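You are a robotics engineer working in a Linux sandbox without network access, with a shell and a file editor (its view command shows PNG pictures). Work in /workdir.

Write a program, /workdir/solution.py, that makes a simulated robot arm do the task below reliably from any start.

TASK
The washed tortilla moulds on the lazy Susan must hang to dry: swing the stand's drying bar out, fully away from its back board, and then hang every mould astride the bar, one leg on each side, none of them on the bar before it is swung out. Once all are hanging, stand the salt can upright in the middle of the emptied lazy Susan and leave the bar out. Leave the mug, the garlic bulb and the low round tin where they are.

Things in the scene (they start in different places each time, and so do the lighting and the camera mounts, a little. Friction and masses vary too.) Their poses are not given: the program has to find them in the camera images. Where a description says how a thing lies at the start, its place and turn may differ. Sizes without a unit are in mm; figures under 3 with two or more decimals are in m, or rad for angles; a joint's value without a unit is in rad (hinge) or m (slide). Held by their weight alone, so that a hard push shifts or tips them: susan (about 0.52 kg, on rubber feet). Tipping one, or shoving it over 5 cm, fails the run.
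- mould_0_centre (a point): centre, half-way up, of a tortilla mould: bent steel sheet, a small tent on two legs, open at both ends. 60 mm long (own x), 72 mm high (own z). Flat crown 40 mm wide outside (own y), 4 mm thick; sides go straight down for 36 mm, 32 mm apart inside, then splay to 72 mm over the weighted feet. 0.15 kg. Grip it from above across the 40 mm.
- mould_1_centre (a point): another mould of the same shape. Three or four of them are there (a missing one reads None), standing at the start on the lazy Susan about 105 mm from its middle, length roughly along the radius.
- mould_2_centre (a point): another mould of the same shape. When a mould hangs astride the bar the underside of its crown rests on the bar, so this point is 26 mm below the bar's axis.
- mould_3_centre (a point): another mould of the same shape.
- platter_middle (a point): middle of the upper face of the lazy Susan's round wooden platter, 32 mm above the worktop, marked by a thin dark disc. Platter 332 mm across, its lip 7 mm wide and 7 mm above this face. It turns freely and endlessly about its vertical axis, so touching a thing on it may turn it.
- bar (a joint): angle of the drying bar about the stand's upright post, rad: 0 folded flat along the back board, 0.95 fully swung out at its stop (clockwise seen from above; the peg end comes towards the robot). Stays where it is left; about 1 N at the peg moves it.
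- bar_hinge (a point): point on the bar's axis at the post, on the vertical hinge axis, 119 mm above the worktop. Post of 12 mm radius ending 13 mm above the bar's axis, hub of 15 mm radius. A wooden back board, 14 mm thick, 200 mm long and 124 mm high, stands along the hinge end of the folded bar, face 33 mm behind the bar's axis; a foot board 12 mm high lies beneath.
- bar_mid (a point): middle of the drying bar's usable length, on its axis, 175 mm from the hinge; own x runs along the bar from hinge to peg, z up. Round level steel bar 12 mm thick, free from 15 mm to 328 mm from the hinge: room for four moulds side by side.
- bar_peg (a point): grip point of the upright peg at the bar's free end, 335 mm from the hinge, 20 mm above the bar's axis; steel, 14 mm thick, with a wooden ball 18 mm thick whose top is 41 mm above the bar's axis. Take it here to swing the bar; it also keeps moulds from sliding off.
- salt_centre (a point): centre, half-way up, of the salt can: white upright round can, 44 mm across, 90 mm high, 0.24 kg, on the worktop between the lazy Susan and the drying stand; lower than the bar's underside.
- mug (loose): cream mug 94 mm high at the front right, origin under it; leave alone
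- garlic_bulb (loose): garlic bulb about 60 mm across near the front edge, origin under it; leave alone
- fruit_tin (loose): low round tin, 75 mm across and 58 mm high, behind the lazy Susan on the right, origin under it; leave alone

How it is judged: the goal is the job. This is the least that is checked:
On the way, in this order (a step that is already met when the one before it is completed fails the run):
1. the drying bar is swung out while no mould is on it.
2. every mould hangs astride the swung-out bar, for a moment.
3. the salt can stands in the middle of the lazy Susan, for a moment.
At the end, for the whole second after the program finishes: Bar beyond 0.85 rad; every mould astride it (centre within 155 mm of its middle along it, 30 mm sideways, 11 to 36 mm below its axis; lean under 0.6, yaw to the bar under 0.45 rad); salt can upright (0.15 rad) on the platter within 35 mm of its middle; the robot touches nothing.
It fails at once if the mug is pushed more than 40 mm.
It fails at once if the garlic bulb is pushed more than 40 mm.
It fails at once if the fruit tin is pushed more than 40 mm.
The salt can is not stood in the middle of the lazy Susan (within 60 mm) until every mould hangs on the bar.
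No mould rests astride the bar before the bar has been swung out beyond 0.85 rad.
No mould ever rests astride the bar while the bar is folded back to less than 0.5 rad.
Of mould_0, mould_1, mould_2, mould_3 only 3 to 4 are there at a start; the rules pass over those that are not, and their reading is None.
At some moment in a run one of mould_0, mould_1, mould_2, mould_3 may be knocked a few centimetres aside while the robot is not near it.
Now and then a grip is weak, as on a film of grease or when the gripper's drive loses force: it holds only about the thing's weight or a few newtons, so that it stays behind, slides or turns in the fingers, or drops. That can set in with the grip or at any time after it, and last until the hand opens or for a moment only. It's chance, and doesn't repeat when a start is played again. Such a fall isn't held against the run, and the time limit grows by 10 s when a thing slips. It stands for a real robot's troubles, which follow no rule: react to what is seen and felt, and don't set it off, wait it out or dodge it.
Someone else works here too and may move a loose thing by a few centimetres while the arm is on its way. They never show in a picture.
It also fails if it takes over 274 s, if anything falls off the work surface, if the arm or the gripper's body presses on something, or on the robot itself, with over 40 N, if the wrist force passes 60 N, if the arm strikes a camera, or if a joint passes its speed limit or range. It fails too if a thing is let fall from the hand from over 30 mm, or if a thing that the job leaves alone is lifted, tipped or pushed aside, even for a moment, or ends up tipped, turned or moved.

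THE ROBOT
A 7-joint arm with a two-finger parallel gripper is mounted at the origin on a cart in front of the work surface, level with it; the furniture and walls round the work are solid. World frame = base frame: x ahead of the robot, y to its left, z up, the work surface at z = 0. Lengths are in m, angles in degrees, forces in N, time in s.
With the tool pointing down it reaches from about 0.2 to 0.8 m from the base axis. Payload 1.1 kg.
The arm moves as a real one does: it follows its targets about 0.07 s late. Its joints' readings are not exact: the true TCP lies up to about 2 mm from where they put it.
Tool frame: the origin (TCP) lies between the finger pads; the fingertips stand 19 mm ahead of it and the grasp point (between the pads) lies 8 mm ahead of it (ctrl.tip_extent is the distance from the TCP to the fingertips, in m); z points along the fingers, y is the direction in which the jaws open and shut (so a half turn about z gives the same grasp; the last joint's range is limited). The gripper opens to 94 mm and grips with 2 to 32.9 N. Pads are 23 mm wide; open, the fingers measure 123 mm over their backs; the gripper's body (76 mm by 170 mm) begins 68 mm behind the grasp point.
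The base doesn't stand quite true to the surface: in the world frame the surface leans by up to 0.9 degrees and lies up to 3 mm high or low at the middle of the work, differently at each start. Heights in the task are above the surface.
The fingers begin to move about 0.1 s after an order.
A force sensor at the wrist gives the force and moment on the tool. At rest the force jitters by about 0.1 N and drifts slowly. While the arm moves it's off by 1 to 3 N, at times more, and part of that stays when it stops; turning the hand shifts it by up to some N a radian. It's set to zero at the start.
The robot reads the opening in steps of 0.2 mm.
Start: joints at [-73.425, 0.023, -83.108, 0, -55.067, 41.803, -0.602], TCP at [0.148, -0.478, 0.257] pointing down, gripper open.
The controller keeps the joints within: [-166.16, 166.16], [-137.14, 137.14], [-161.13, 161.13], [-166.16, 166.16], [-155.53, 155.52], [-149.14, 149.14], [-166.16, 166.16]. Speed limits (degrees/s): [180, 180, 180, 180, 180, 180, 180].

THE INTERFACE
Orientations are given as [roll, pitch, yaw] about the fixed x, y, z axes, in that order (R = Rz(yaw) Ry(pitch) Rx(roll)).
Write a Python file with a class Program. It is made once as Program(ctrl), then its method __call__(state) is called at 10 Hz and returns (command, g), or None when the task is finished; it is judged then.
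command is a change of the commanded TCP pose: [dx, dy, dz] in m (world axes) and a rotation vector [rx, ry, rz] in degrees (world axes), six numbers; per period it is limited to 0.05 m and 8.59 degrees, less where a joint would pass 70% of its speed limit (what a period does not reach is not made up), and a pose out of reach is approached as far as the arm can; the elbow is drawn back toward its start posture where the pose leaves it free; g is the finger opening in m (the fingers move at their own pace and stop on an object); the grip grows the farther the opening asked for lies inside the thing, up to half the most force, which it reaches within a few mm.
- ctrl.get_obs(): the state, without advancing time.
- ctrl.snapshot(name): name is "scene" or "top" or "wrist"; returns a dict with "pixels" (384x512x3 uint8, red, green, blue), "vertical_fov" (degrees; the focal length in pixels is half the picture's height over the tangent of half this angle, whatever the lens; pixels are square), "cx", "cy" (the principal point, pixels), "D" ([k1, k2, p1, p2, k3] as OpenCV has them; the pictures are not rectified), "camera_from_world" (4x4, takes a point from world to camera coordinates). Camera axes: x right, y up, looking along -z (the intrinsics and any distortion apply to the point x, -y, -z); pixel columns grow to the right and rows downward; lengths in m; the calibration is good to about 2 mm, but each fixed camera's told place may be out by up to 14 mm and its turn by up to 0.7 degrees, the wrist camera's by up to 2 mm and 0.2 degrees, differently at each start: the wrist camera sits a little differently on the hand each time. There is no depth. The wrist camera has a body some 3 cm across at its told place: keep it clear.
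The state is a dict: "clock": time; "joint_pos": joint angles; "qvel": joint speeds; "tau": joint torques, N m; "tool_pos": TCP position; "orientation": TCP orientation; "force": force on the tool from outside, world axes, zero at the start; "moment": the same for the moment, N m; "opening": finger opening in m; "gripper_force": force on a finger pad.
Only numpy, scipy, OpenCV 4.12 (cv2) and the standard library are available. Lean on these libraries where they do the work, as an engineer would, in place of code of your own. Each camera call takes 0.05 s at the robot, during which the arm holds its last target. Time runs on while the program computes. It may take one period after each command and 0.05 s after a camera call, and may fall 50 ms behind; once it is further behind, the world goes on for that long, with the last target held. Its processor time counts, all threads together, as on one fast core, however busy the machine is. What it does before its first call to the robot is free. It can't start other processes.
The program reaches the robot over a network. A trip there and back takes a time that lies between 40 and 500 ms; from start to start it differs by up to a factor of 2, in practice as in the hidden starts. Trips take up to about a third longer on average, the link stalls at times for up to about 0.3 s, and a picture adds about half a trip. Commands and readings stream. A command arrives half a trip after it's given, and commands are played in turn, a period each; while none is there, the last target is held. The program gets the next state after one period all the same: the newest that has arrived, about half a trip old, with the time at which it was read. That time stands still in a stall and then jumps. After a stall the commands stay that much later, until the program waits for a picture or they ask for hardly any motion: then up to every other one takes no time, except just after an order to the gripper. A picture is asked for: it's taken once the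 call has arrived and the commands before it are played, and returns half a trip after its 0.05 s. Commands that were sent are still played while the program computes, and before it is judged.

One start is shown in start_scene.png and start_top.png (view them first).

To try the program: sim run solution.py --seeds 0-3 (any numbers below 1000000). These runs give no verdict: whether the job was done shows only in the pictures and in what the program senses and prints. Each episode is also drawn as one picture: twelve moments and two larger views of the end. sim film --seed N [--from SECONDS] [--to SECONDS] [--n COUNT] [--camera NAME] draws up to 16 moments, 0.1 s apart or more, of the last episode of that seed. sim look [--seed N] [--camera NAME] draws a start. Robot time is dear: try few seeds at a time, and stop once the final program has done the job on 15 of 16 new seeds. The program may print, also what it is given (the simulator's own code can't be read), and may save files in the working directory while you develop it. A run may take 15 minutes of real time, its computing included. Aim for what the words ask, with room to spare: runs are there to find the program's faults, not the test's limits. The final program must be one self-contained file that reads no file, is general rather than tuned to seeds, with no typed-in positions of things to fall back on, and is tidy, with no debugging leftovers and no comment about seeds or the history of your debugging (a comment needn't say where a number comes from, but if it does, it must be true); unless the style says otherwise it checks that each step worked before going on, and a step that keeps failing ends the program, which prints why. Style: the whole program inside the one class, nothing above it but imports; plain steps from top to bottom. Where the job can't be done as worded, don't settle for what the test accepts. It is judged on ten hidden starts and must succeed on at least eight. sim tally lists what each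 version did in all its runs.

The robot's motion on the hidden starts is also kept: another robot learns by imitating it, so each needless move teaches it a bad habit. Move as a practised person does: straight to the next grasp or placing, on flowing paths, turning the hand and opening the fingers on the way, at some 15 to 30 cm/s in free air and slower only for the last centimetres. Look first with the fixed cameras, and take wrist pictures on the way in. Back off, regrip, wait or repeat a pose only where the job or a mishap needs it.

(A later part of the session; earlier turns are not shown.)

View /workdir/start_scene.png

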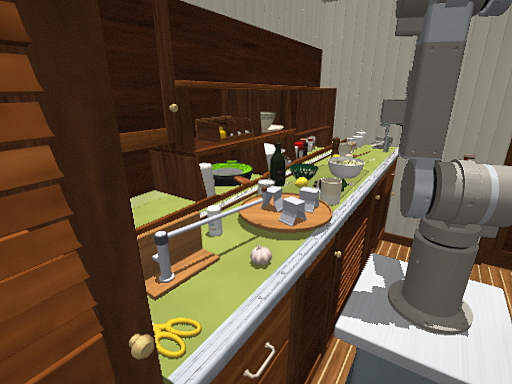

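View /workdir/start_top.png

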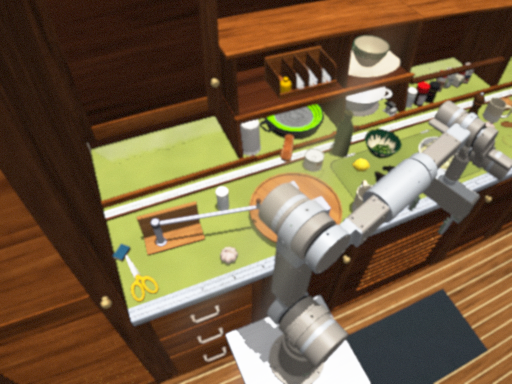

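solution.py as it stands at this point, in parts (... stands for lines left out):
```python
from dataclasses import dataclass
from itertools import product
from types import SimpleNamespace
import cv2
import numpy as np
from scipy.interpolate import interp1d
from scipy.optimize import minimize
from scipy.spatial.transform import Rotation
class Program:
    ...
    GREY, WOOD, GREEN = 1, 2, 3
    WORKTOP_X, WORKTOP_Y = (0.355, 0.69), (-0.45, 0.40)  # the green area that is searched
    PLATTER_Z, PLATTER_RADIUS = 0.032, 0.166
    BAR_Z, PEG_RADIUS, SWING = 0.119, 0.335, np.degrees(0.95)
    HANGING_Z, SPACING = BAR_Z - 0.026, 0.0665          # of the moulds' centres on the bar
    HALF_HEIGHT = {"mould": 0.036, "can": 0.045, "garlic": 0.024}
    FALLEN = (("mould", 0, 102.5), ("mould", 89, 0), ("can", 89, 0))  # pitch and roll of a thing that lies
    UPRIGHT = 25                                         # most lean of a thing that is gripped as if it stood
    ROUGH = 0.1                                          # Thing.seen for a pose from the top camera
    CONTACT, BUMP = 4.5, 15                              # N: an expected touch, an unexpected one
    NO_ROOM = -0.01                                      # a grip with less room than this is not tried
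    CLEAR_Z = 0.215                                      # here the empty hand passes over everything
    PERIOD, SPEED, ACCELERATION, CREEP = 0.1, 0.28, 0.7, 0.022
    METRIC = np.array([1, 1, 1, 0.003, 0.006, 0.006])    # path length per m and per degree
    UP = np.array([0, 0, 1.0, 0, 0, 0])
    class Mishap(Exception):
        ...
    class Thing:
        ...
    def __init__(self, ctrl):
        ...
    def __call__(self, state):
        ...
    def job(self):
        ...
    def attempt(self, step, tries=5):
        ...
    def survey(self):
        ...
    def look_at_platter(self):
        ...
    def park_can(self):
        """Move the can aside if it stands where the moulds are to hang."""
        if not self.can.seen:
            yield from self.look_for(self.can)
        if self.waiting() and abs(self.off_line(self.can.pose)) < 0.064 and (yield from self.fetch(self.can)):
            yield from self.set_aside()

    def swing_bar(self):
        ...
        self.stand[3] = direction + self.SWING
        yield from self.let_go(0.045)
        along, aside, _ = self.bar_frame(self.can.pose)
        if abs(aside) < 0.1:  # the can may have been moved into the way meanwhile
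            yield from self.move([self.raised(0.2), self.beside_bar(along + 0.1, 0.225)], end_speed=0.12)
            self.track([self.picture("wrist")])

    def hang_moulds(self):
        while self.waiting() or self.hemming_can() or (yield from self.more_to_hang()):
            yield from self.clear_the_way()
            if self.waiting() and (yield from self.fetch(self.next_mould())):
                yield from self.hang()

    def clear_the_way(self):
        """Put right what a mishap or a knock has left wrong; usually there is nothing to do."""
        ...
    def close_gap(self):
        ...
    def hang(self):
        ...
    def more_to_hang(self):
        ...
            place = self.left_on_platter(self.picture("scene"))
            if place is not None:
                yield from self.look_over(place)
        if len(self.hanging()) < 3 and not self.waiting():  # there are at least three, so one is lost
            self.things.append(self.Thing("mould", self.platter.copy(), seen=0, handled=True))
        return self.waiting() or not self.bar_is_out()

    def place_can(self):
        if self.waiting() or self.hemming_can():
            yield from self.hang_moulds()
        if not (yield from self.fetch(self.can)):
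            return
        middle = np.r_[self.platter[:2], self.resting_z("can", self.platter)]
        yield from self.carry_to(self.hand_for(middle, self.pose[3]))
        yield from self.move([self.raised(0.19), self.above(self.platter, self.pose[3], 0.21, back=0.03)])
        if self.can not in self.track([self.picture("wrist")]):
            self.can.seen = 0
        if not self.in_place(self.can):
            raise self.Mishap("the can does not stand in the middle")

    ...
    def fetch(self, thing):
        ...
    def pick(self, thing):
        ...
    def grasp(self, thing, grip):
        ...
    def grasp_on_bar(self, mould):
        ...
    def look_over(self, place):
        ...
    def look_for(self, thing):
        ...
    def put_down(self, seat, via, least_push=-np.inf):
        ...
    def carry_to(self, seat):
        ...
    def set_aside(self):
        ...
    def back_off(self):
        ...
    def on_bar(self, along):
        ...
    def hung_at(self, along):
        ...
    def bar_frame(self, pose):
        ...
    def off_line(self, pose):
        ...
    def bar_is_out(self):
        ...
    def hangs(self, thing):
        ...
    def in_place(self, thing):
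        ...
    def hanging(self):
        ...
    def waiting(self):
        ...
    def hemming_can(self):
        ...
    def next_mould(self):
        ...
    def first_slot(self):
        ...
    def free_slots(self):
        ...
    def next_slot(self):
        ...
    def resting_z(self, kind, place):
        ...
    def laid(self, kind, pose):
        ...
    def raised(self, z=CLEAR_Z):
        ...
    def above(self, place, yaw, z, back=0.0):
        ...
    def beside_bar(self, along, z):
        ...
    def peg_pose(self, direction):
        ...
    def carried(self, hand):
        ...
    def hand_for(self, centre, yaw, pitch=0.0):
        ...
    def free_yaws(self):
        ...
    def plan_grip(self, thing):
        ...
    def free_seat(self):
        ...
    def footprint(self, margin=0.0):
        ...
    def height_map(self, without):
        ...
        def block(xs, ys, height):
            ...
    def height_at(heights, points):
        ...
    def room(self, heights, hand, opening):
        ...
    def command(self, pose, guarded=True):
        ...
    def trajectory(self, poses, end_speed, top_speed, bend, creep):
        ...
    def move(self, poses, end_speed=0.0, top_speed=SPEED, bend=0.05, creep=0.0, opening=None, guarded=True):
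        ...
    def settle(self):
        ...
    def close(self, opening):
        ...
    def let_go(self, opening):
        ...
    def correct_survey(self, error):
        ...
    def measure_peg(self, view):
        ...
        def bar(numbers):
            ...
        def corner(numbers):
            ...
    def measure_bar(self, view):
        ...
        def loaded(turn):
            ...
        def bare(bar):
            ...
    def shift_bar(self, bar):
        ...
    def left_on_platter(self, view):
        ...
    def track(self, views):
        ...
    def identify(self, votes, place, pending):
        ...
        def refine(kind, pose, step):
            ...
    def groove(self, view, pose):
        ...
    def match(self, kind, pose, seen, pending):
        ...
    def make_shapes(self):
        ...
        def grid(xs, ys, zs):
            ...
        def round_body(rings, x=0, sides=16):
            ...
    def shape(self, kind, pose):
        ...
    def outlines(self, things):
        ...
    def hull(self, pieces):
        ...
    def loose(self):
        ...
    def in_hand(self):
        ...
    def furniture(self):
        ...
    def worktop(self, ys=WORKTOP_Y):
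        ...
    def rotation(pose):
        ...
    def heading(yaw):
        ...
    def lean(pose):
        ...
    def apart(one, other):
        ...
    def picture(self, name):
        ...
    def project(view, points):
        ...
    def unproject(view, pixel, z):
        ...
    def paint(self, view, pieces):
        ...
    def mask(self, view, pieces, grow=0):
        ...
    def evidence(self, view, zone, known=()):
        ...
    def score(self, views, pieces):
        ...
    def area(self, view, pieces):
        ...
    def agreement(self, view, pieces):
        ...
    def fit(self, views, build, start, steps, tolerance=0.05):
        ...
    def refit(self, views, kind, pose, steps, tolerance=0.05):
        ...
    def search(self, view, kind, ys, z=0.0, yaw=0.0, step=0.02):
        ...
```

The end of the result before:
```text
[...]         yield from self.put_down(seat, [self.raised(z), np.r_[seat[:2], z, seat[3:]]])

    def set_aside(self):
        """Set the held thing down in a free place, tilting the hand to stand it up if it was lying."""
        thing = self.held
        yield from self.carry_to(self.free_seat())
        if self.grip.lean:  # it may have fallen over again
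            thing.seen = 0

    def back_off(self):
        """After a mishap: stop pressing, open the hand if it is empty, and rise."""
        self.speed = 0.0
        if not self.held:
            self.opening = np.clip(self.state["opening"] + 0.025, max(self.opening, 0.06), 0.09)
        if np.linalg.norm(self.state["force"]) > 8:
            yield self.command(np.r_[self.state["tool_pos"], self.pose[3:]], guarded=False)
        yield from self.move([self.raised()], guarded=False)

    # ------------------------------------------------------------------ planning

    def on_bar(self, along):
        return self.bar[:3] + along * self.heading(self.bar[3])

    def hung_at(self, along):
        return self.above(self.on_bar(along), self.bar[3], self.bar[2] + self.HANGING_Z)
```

```bash
cd /workdir && python3 - <<'P'
s=open('solution.py').read()
def rep(a,b):
    global s
    assert s.count(a)==1,a
    s=s.replace(a,b)
rep('''        if self.waiting() and abs(self.off_line(self.can.pose)) < 0.064 and (yield from self.fetch(self.can)):
            yield from self.set_aside()
''','''        if self.waiting() and abs(self.off_line(self.can.pose)) < 0.064:
            yield from self.fetch(self.can)
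        if self.held:
            yield from self.set_aside()
''')
rep('''    def hang_moulds(self):
''','''    def hang_moulds(self):
        """Fetch and hang one mould after another until none is left."""
''')
rep('''    def place_can(self):
''','''    def place_can(self):
        """Stand the can in the middle of the platter and see that it does stand there."""
''')
open('solution.py','w').write(s)
P
sim run solution.py --seeds 300-303
```

```text
seed 300: ran (45.48 s, 0.08 s of it while the program computed)
  peaks (forces smoothed over 0.04 s; joint_speed as a share of its limit): {'wrist_N': 16.28, 'joint_speed': 0.51}; upsets: ['salt was moved 15 mm at 3.5 s']
  printed:
    Done: 3 moulds hang on the bar and the can stands on the lazy Susan.
seed 301: ran (40.38 s, 0.34 s of it while the program computed)
  peaks (forces smoothed over 0.04 s; joint_speed as a share of its limit): {'wrist_N': 14.37, 'joint_speed': 0.51}; upsets: ['salt was moved 23 mm at 4.0 s']
  printed:
    Done: 3 moulds hang on the bar and the can stands on the lazy Susan.
seed 302: ran (50.51 s, 0.22 s of it while the program computed)
  peaks (forces smoothed over 0.04 s; joint_speed as a share of its limit): {'wrist_N': 14.42, 'joint_speed': 0.51}; upsets: ['salt was moved 35 mm at 3.3 s']
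  printed:
    35.4 s, hang_moulds: the mould slipped
    Done: 4 moulds hang on the bar and the can stands on the lazy Susan.
seed 303: ran (54.94 s, 0.44 s of it while the program computed)
  peaks (forces smoothed over 0.04 s; joint_speed as a share of its limit): {'wrist_N': 12.15, 'joint_speed': 0.5}; upsets: ['mould_3 knocked at 48.1 s']
  printed:
    Done: 4 moulds hang on the bar and the can stands on the lazy Susan.
seed 300 drawn, picture: /workdir/pics/film_51_300.png
seed 301 drawn, picture: /workdir/pics/film_51_301.png
seed 302 drawn, picture: /workdir/pics/film_51_302.png
seed 303 drawn, picture: /workdir/pics/film_51_303.png
4 run
```

View /workdir/pics/film_51_300.png

View /workdir/pics/film_51_301.png

View /workdir/pics/film_51_302.png

View /workdir/pics/film_51_303.png

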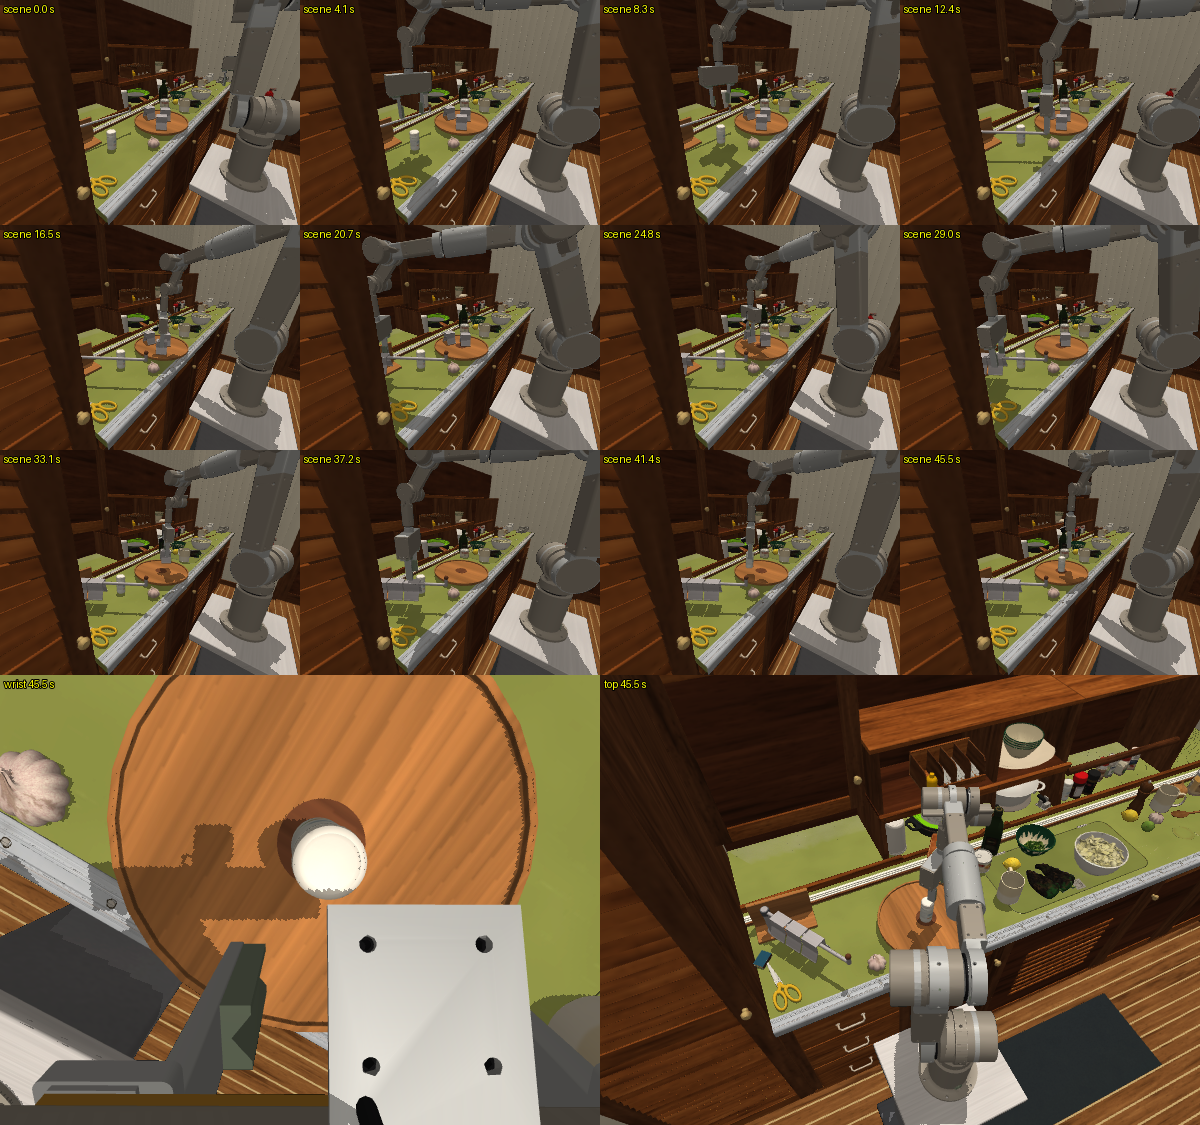

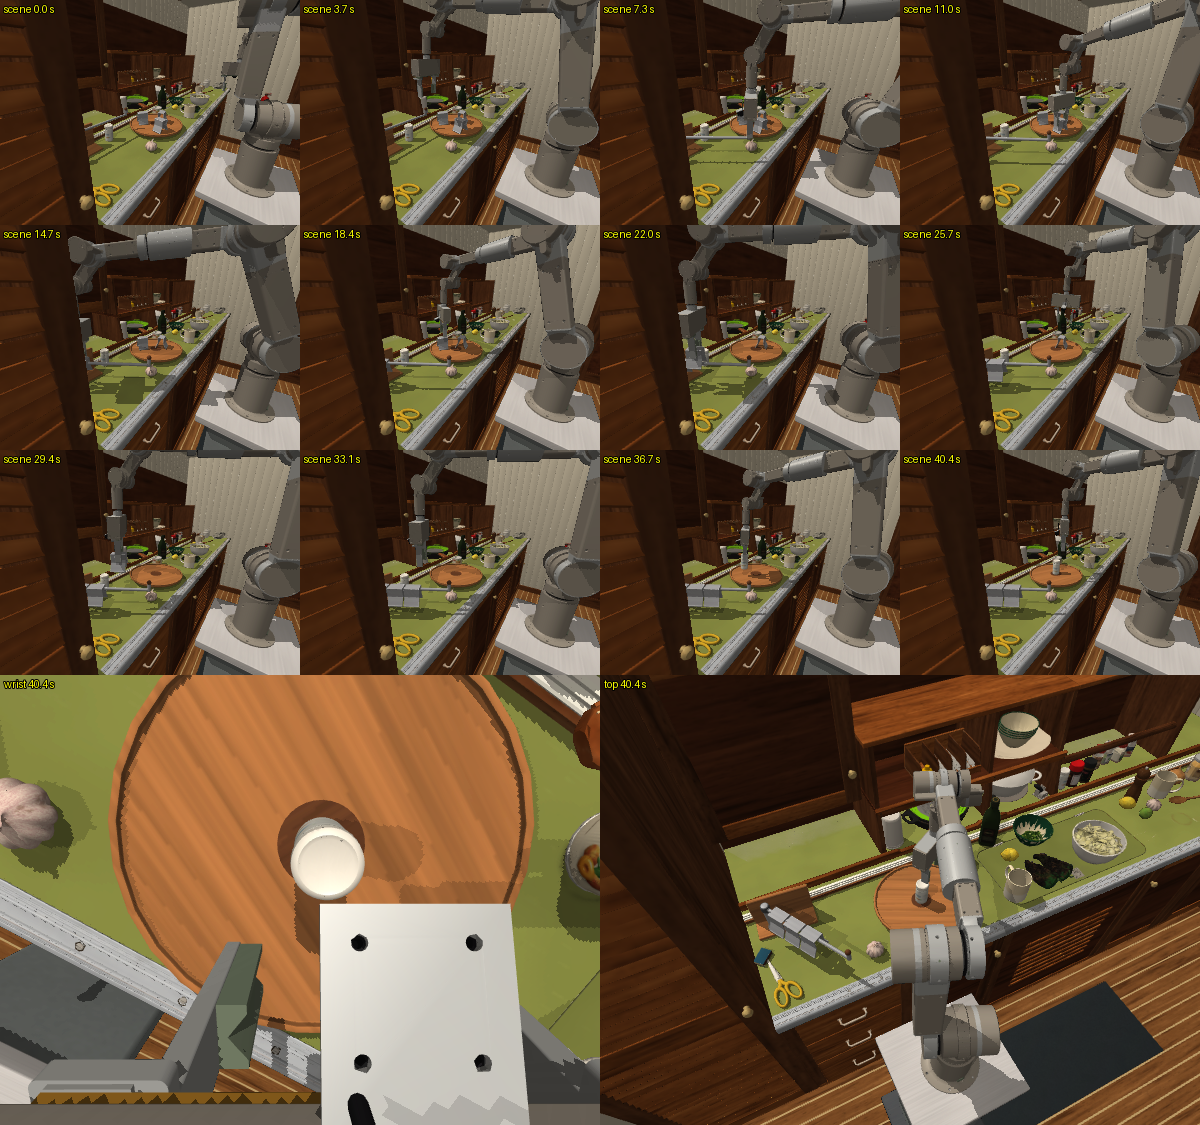

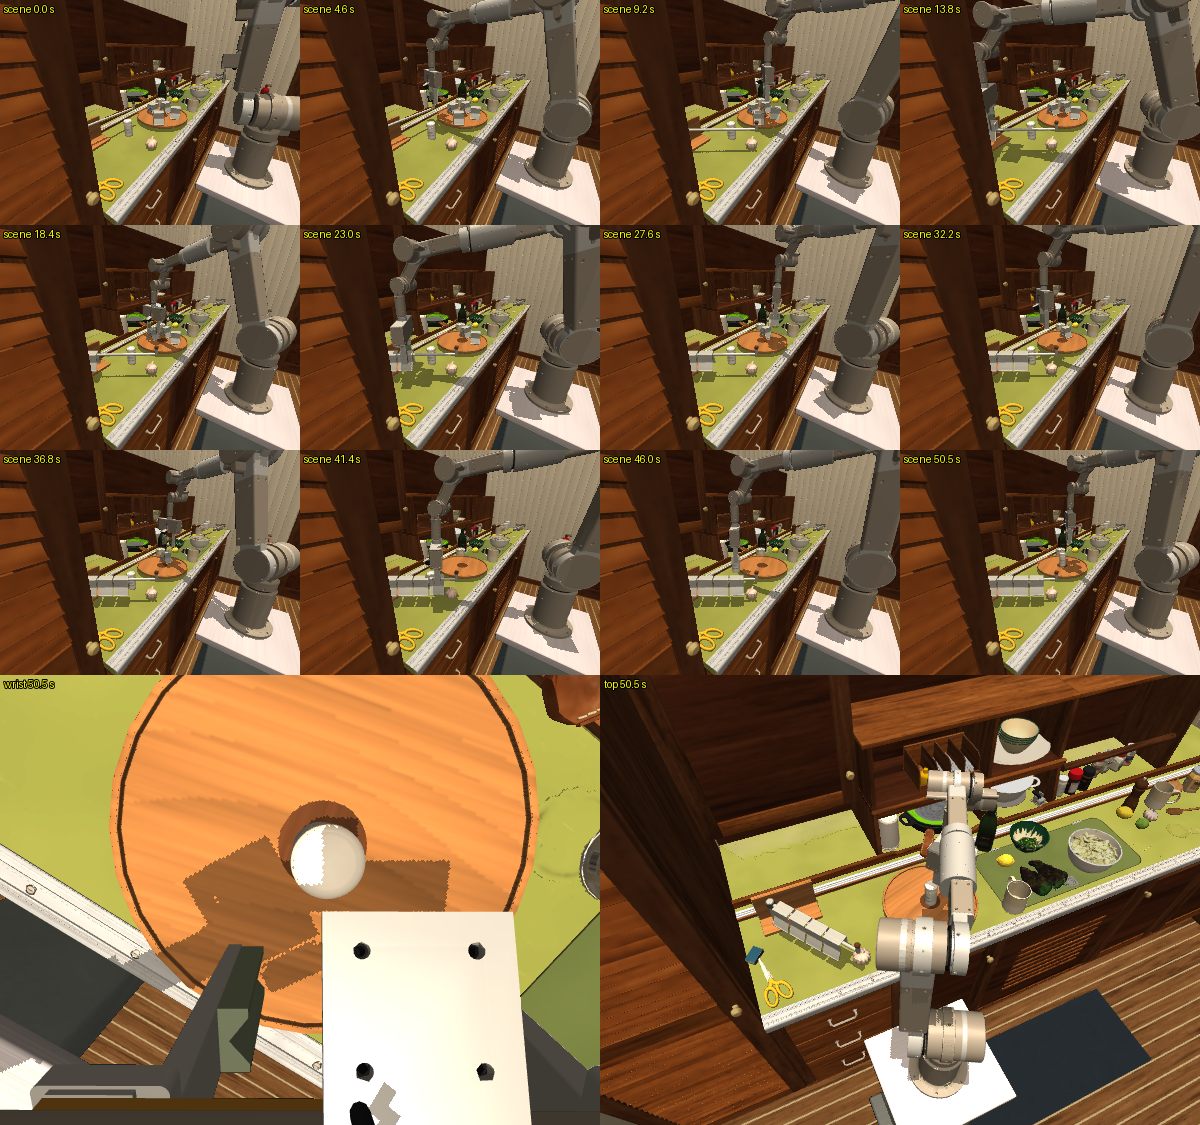

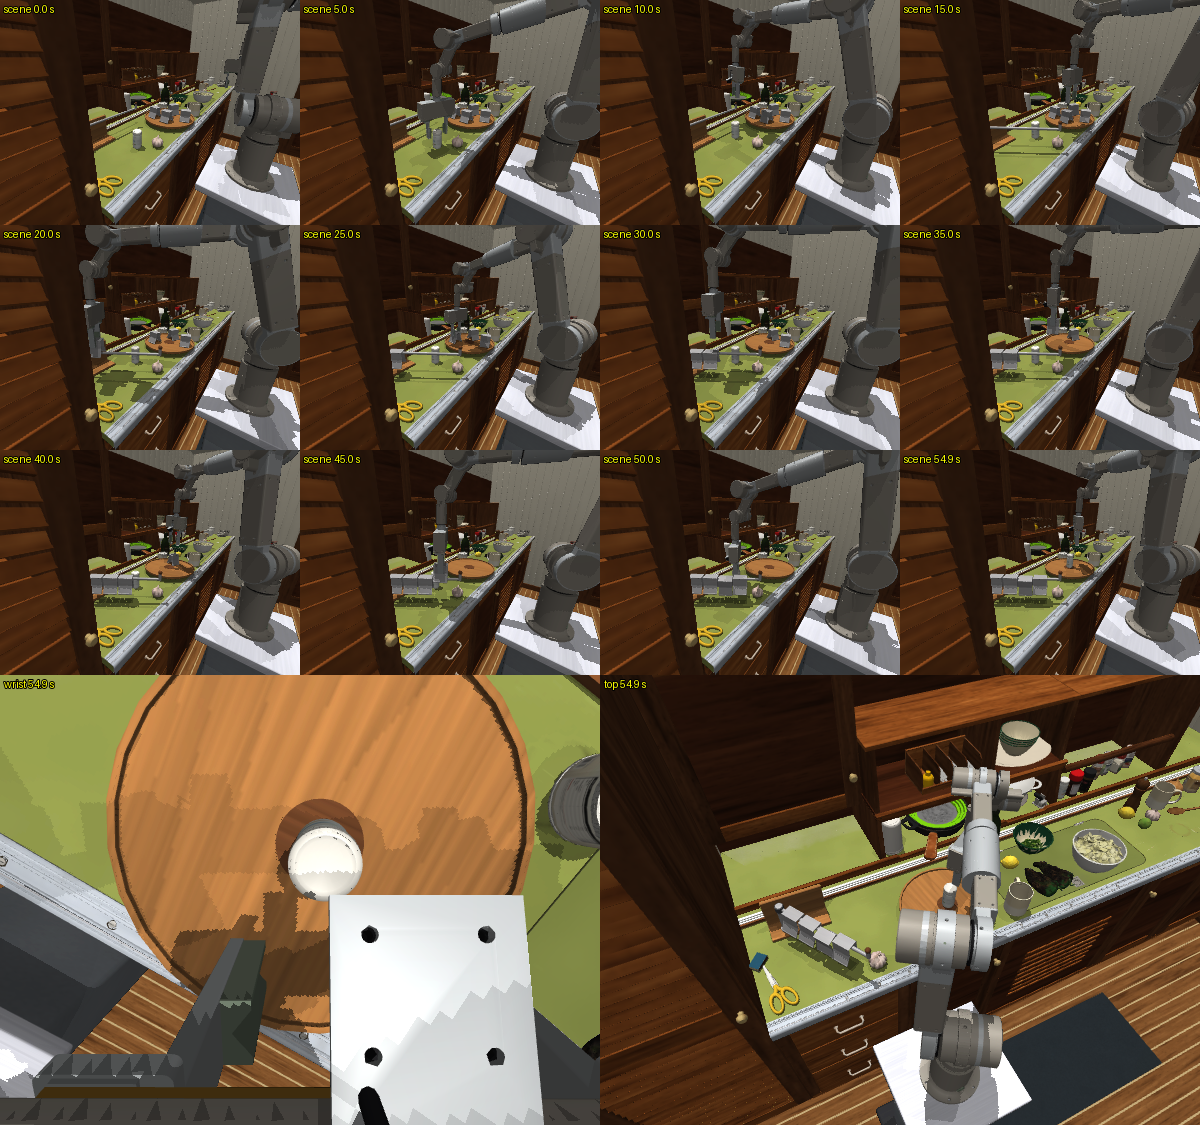

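```bash
cd /workdir && sim run solution.py --seeds 304-309 | tee out.txt; cat > ends.py <<'P'
import cv2,re,numpy as np
rows=[]
for s,f in re.findall(r'seed (\d+) drawn, picture: (\S+)',open('out.txt').read()):
    im=cv2.imread(f)
    a=cv2.resize(im[0:225,0:300][70:200,60:230],(392,300),interpolation=cv2.INTER_CUBIC)
    b=cv2.resize(im[450:675,900:1200][70:200,60:230],(392,300),interpolation=cv2.INTER_CUBIC)
    c=cv2.resize(im[675:,:600],(400,300),interpolation=cv2.INTER_AREA)
    d=cv2.resize(im[840:1010,710:1070],(635,300),interpolation=cv2.INTER_CUBIC)
    r=np.hstack([a,b,c,d]); cv2.putText(r,s,(4,26),0,.9,(0,255,255),2); rows.append(r)
cv2.imwrite('a.png',np.vstack(rows))
P
python3 ends.py
```

View /workdir/a.png

```text
seed 304: ran (51.23 s, 0.23 s of it while the program computed)
  peaks (forces smoothed over 0.04 s; joint_speed as a share of its limit): {'wrist_N': 14.53, 'joint_speed': 0.5}
  printed:
    Done: 4 moulds hang on the bar and the can stands on the lazy Susan.
seed 305: ran (42.23 s, 0.23 s of it while the program computed)
  peaks (forces smoothed over 0.04 s; joint_speed as a share of its limit): {'wrist_N': 16.77, 'joint_speed': 0.5}; upsets: ['salt was moved 32 mm at 3.3 s', 'mould_0 knocked at 15.7 s']
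  printed:
    Done: 3 moulds hang on the bar and the can stands on the lazy Susan.
seed 306: ran (44.34 s)
  peaks (forces smoothed over 0.04 s; joint_speed as a share of its limit): {'wrist_N': 14.05, 'joint_speed': 0.49}; upsets: ['salt was moved 31 mm at 3.0 s']
  printed:
    Done: 3 moulds hang on the bar and the can stands on the lazy Susan.
seed 307: ran (43.79 s, 0.2 s of it while the program computed)
  peaks (forces smoothed over 0.04 s; joint_speed as a share of its limit): {'wrist_N': 18.09, 'joint_speed': 0.5}
  printed:
    Done: 3 moulds hang on the bar and the can stands on the lazy Susan.
seed 308: ran (40.83 s, 0.16 s of it while the program computed)
  peaks (forces smoothed over 0.04 s; joint_speed as a share of its limit): {'wrist_N': 16.49, 'joint_speed': 0.51}; upsets: ['salt was moved 21 mm at 3.4 s']
  printed:
    Done: 3 moulds hang on the bar and the can stands on the lazy Susan.
seed 309: ran (45.05 s, 0.17 s of it while the program computed)
  peaks (forces smoothed over 0.04 s; joint_speed as a share of its limit): {'wrist_N': 13.01, 'joint_speed': 0.51}; upsets: ['mould_1 knocked at 33.5 s']
  printed:
    20.0 s, hang_moulds: the mould slipped
    Done: 3 moulds hang on the bar and the can stands on the lazy Susan.
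seed 304 drawn, picture: /workdir/pics/film_57_304.png
seed 305 drawn, picture: /workdir/pics/film_57_305.png
seed 306 drawn, picture: /workdir/pics/film_57_306.png
seed 307 drawn, picture: /workdir/pics/film_57_307.png
seed 308 drawn, picture: /workdir/pics/film_57_308.png
seed 309 drawn, picture: /workdir/pics/film_57_309.png
6 run
```

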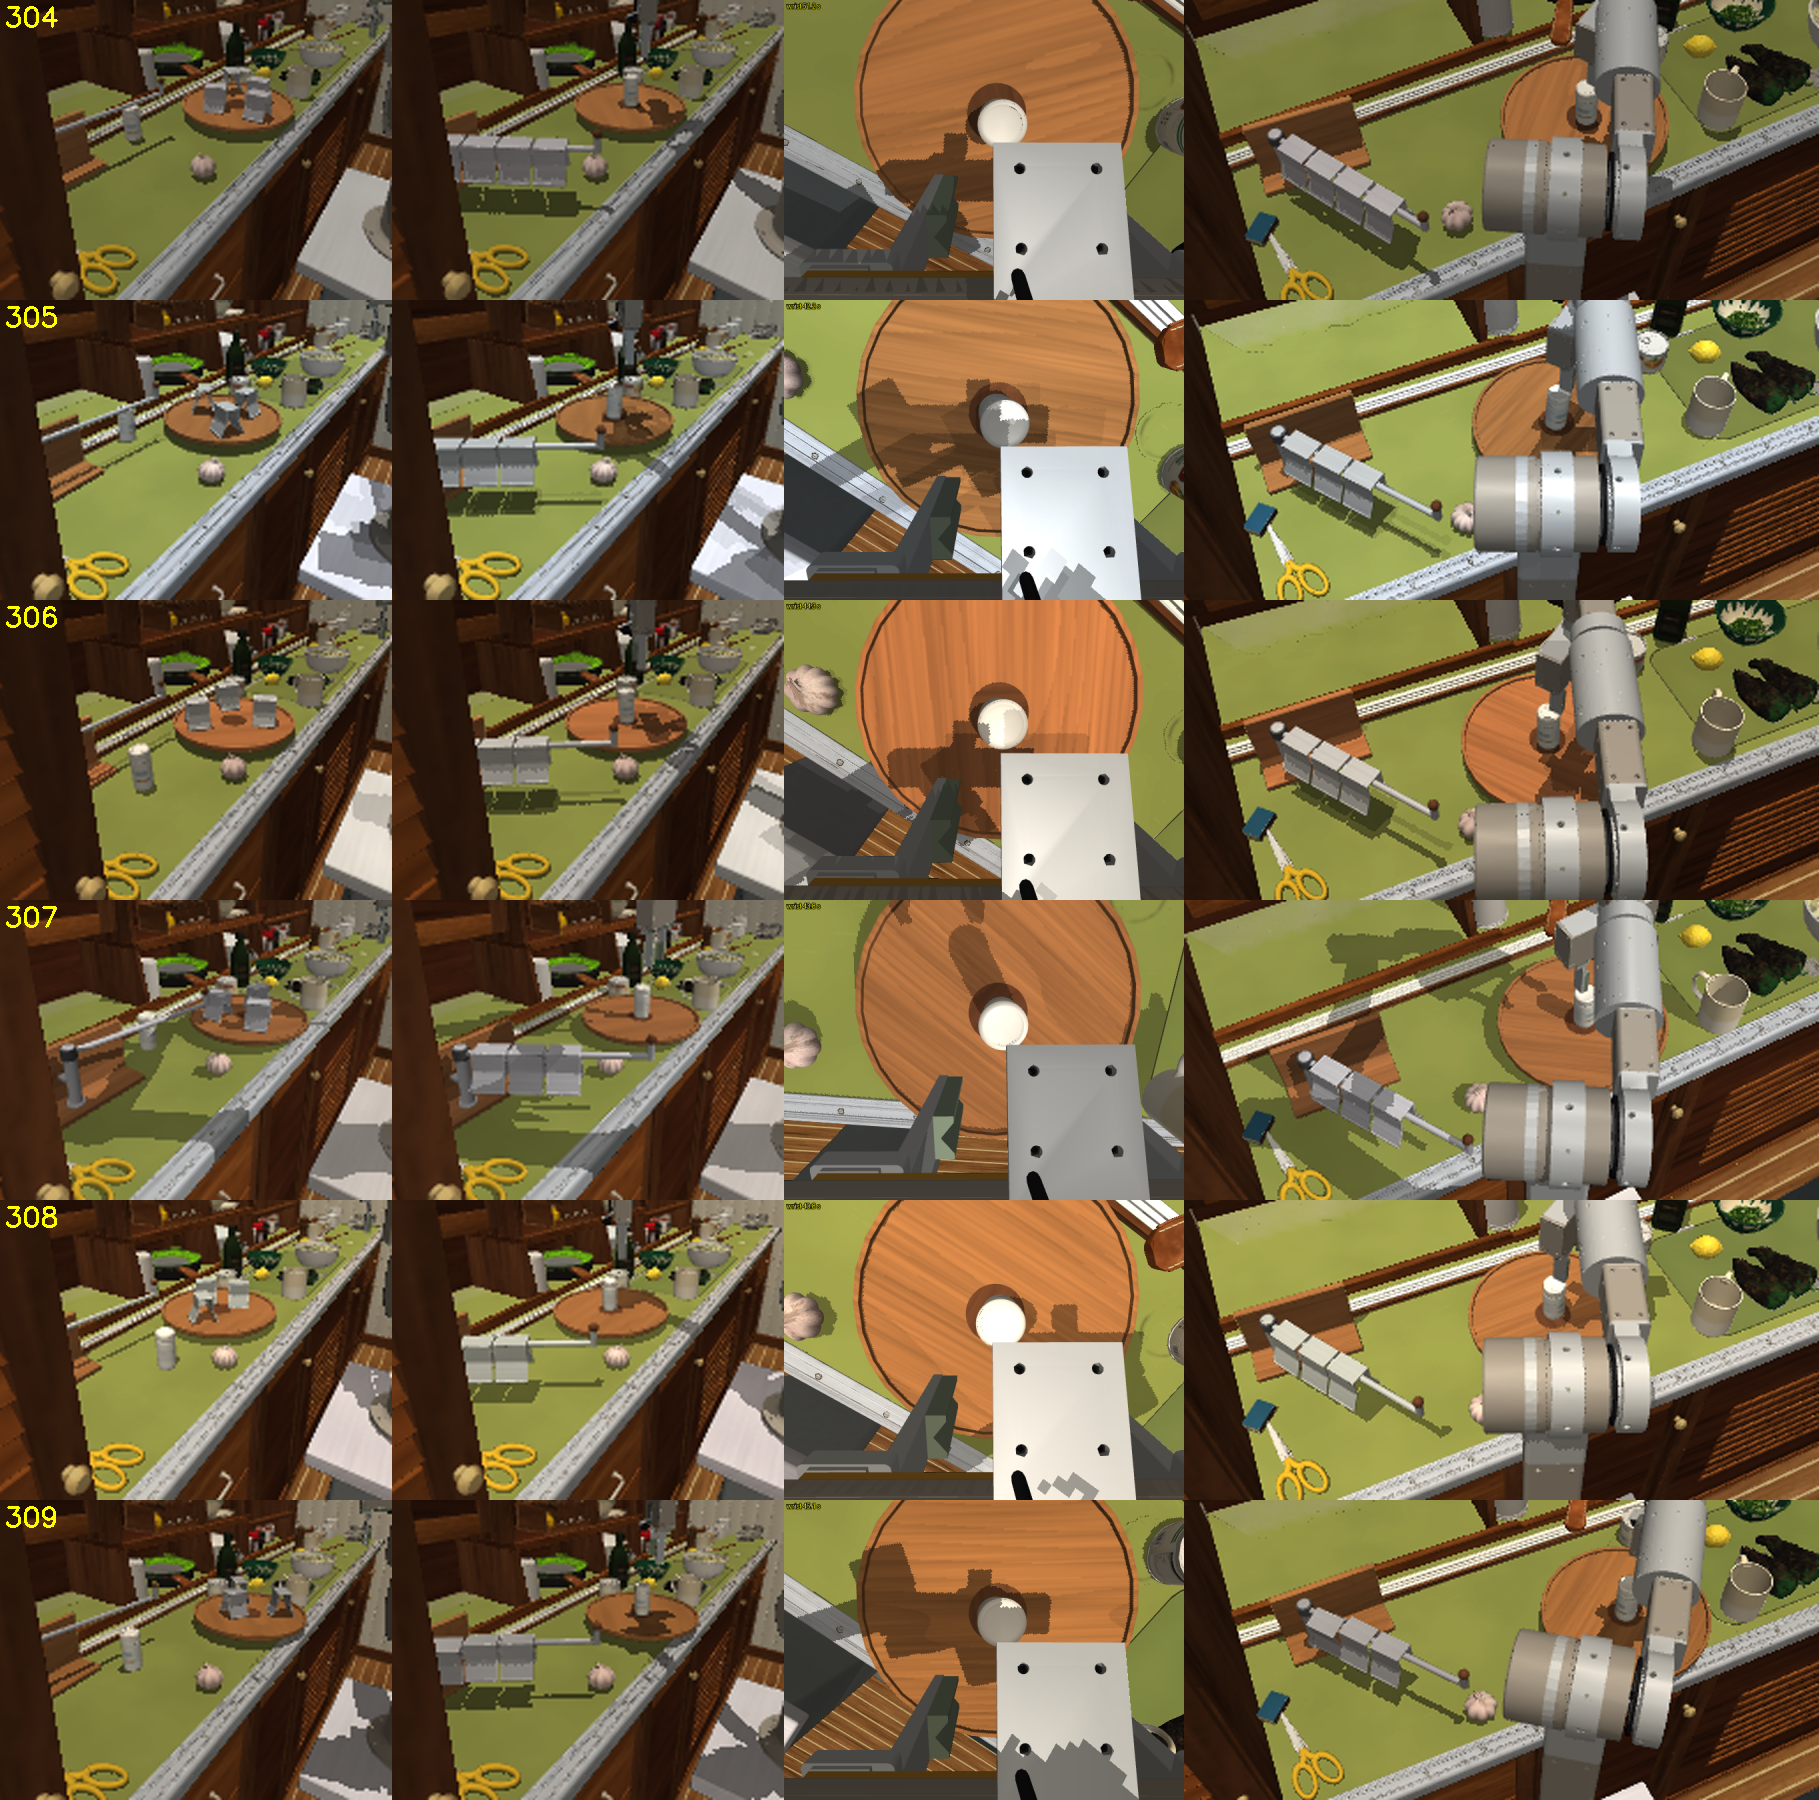

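```bash
cd /workdir && sim run solution.py --seeds 310-315 | tee out.txt; python3 ends.py; sim tally | tail -6
```

View /workdir/a.png

```text
seed 310: ran (48.63 s, 0.16 s of it while the program computed)
  peaks (forces smoothed over 0.04 s; joint_speed as a share of its limit): {'wrist_N': 16.27, 'joint_speed': 0.51}
  printed:
    Done: 4 moulds hang on the bar and the can stands on the lazy Susan.
seed 311: ran (44.95 s, 0.24 s of it while the program computed)
  peaks (forces smoothed over 0.04 s; joint_speed as a share of its limit): {'wrist_N': 22.97, 'joint_speed': 0.51}; upsets: ['mould_1 knocked at 30.4 s']
  printed:
    Done: 3 moulds hang on the bar and the can stands on the lazy Susan.
seed 312: ran (47.89 s, 0.16 s of it while the program computed)
  peaks (forces smoothed over 0.04 s; joint_speed as a share of its limit): {'wrist_N': 13.42, 'joint_speed': 0.5}; upsets: ['salt was moved 31 mm at 4.3 s', 'mould_0 knocked at 18.0 s']
  printed:
    29.2 s, hang_moulds: the mould slipped
    32.0 s, hang_moulds: the mould slipped
    Done: 3 moulds hang on the bar and the can stands on the lazy Susan.
seed 313: ran (53.58 s, 0.27 s of it while the program computed)
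  peaks (forces smoothed over 0.04 s; joint_speed as a share of its limit): {'wrist_N': 14.33, 'joint_speed': 0.49}; upsets: ['salt was moved 16 mm at 3.1 s', 'mould_3 knocked at 46.5 s']
  printed:
    Done: 4 moulds hang on the bar and the can stands on the lazy Susan.
seed 314: ran (41.78 s)
  peaks (forces smoothed over 0.04 s; joint_speed as a share of its limit): {'wrist_N': 15.15, 'joint_speed': 0.5}; upsets: ['salt was moved 18 mm at 4.2 s', 'mould_2 knocked at 34.3 s']
  printed:
    Done: 3 moulds hang on the bar and the can stands on the lazy Susan.
seed 315: ran (54.42 s, 0.12 s of it while the program computed)
  peaks (forces smoothed over 0.04 s; joint_speed as a share of its limit): {'wrist_N': 19.2, 'joint_speed': 0.51}; upsets: ['mould_2 knocked at 50.5 s']
  printed:
    Done: 4 moulds hang on the bar and the can stands on the lazy Susan.
seed 310 drawn, picture: /workdir/pics/film_63_310.png
seed 311 drawn, picture: /workdir/pics/film_63_311.png
seed 312 drawn, picture: /workdir/pics/film_63_312.png
seed 313 drawn, picture: /workdir/pics/film_63_313.png
seed 314 drawn, picture: /workdir/pics/film_63_314.png
seed 315 drawn, picture: /workdir/pics/film_63_315.png
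6 run
version 15, dev.py: 1 runs, on seeds 2; peak wrist force 18 N, highest fall 0 mm, largest shift of a thing to be left alone 0 mm
version 16, dev.py: 1 runs, on seeds 2; peak wrist force 17 N, highest fall 0 mm, largest shift of a thing to be left alone 0 mm
version 17, solution.py: 8 runs, on seeds 100-107; peak wrist force 17 N, highest fall 0 mm, largest shift of a thing to be left alone 0 mm
version 18, dev.py: 3 runs, on seeds 105,216,234; peak wrist force 20 N, highest fall 0 mm, largest shift of a thing to be left alone 0 mm
version 19, dev.py: 1 runs, on seeds 105; peak wrist force 13 N, highest fall 0 mm, largest shift of a thing to be left alone 0 mm
version 20, solution.py as it stands: 16 runs, on seeds 300-315; peak wrist force 23 N, highest fall 8 mm, largest shift of a thing to be left alone 0 mm
```

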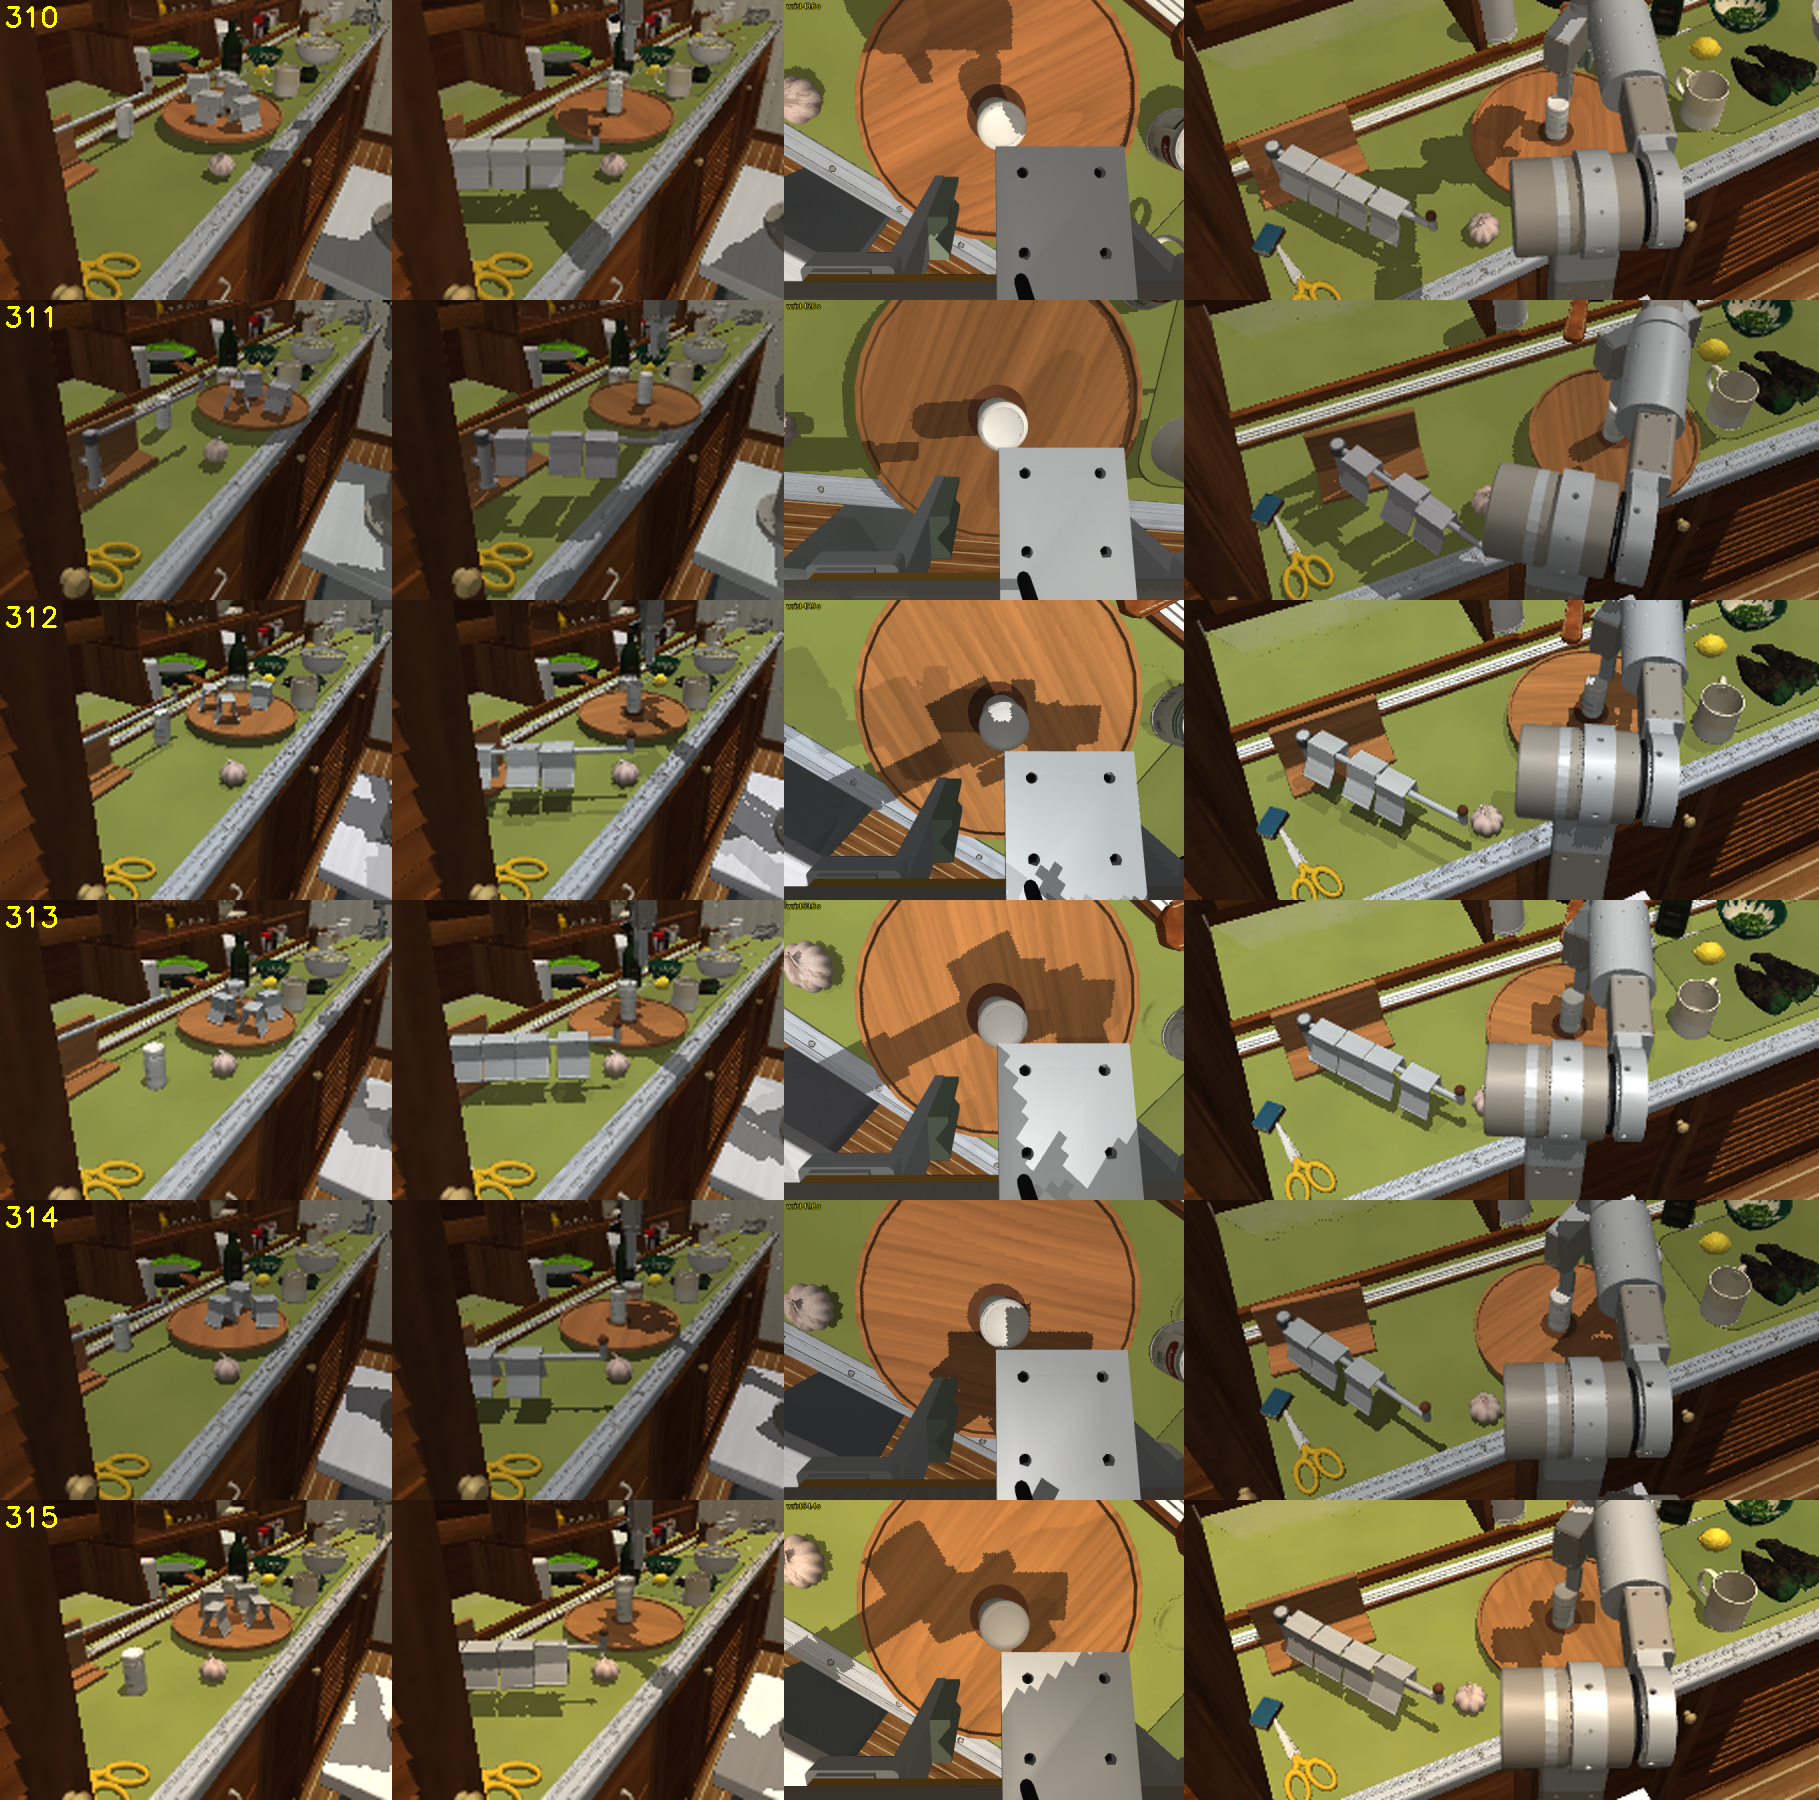

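```bash
cd /workdir && grep -nE 'open\(|pickle|seed|debug|TODO|print\(' solution.py; python3 - <<'P'
import ast
print([type(n).__name__ for n in ast.parse(open('/workdir/solution.py').read()).body])
P
wc -l solution.py; sim tally | tail -1
```

```text
58:            print("Stopped:", reason)
72:        print("Done:", len(self.hanging()), "moulds hang on the bar and the can stands on the lazy Susan.")
80:                print(f"{self.state['clock']:.1f} s, {reason}")
321:        way = np.linspace(self.pose[:3], seat[:3], 15)[:, None] + self.footprint()
477:        heights, patch = self.height_map(self.held), self.footprint(margin=0.012)
493:    def footprint(self, margin=0.0):
['ImportFrom', 'ImportFrom', 'ImportFrom', 'Import', 'Import', 'ImportFrom', 'ImportFrom', 'ImportFrom', 'ClassDef']
954 solution.py
version 20, solution.py as it stands: 16 runs, on seeds 300-315; peak wrist force 23 N, highest fall 8 mm, largest shift of a thing to be left alone 0 mm
```

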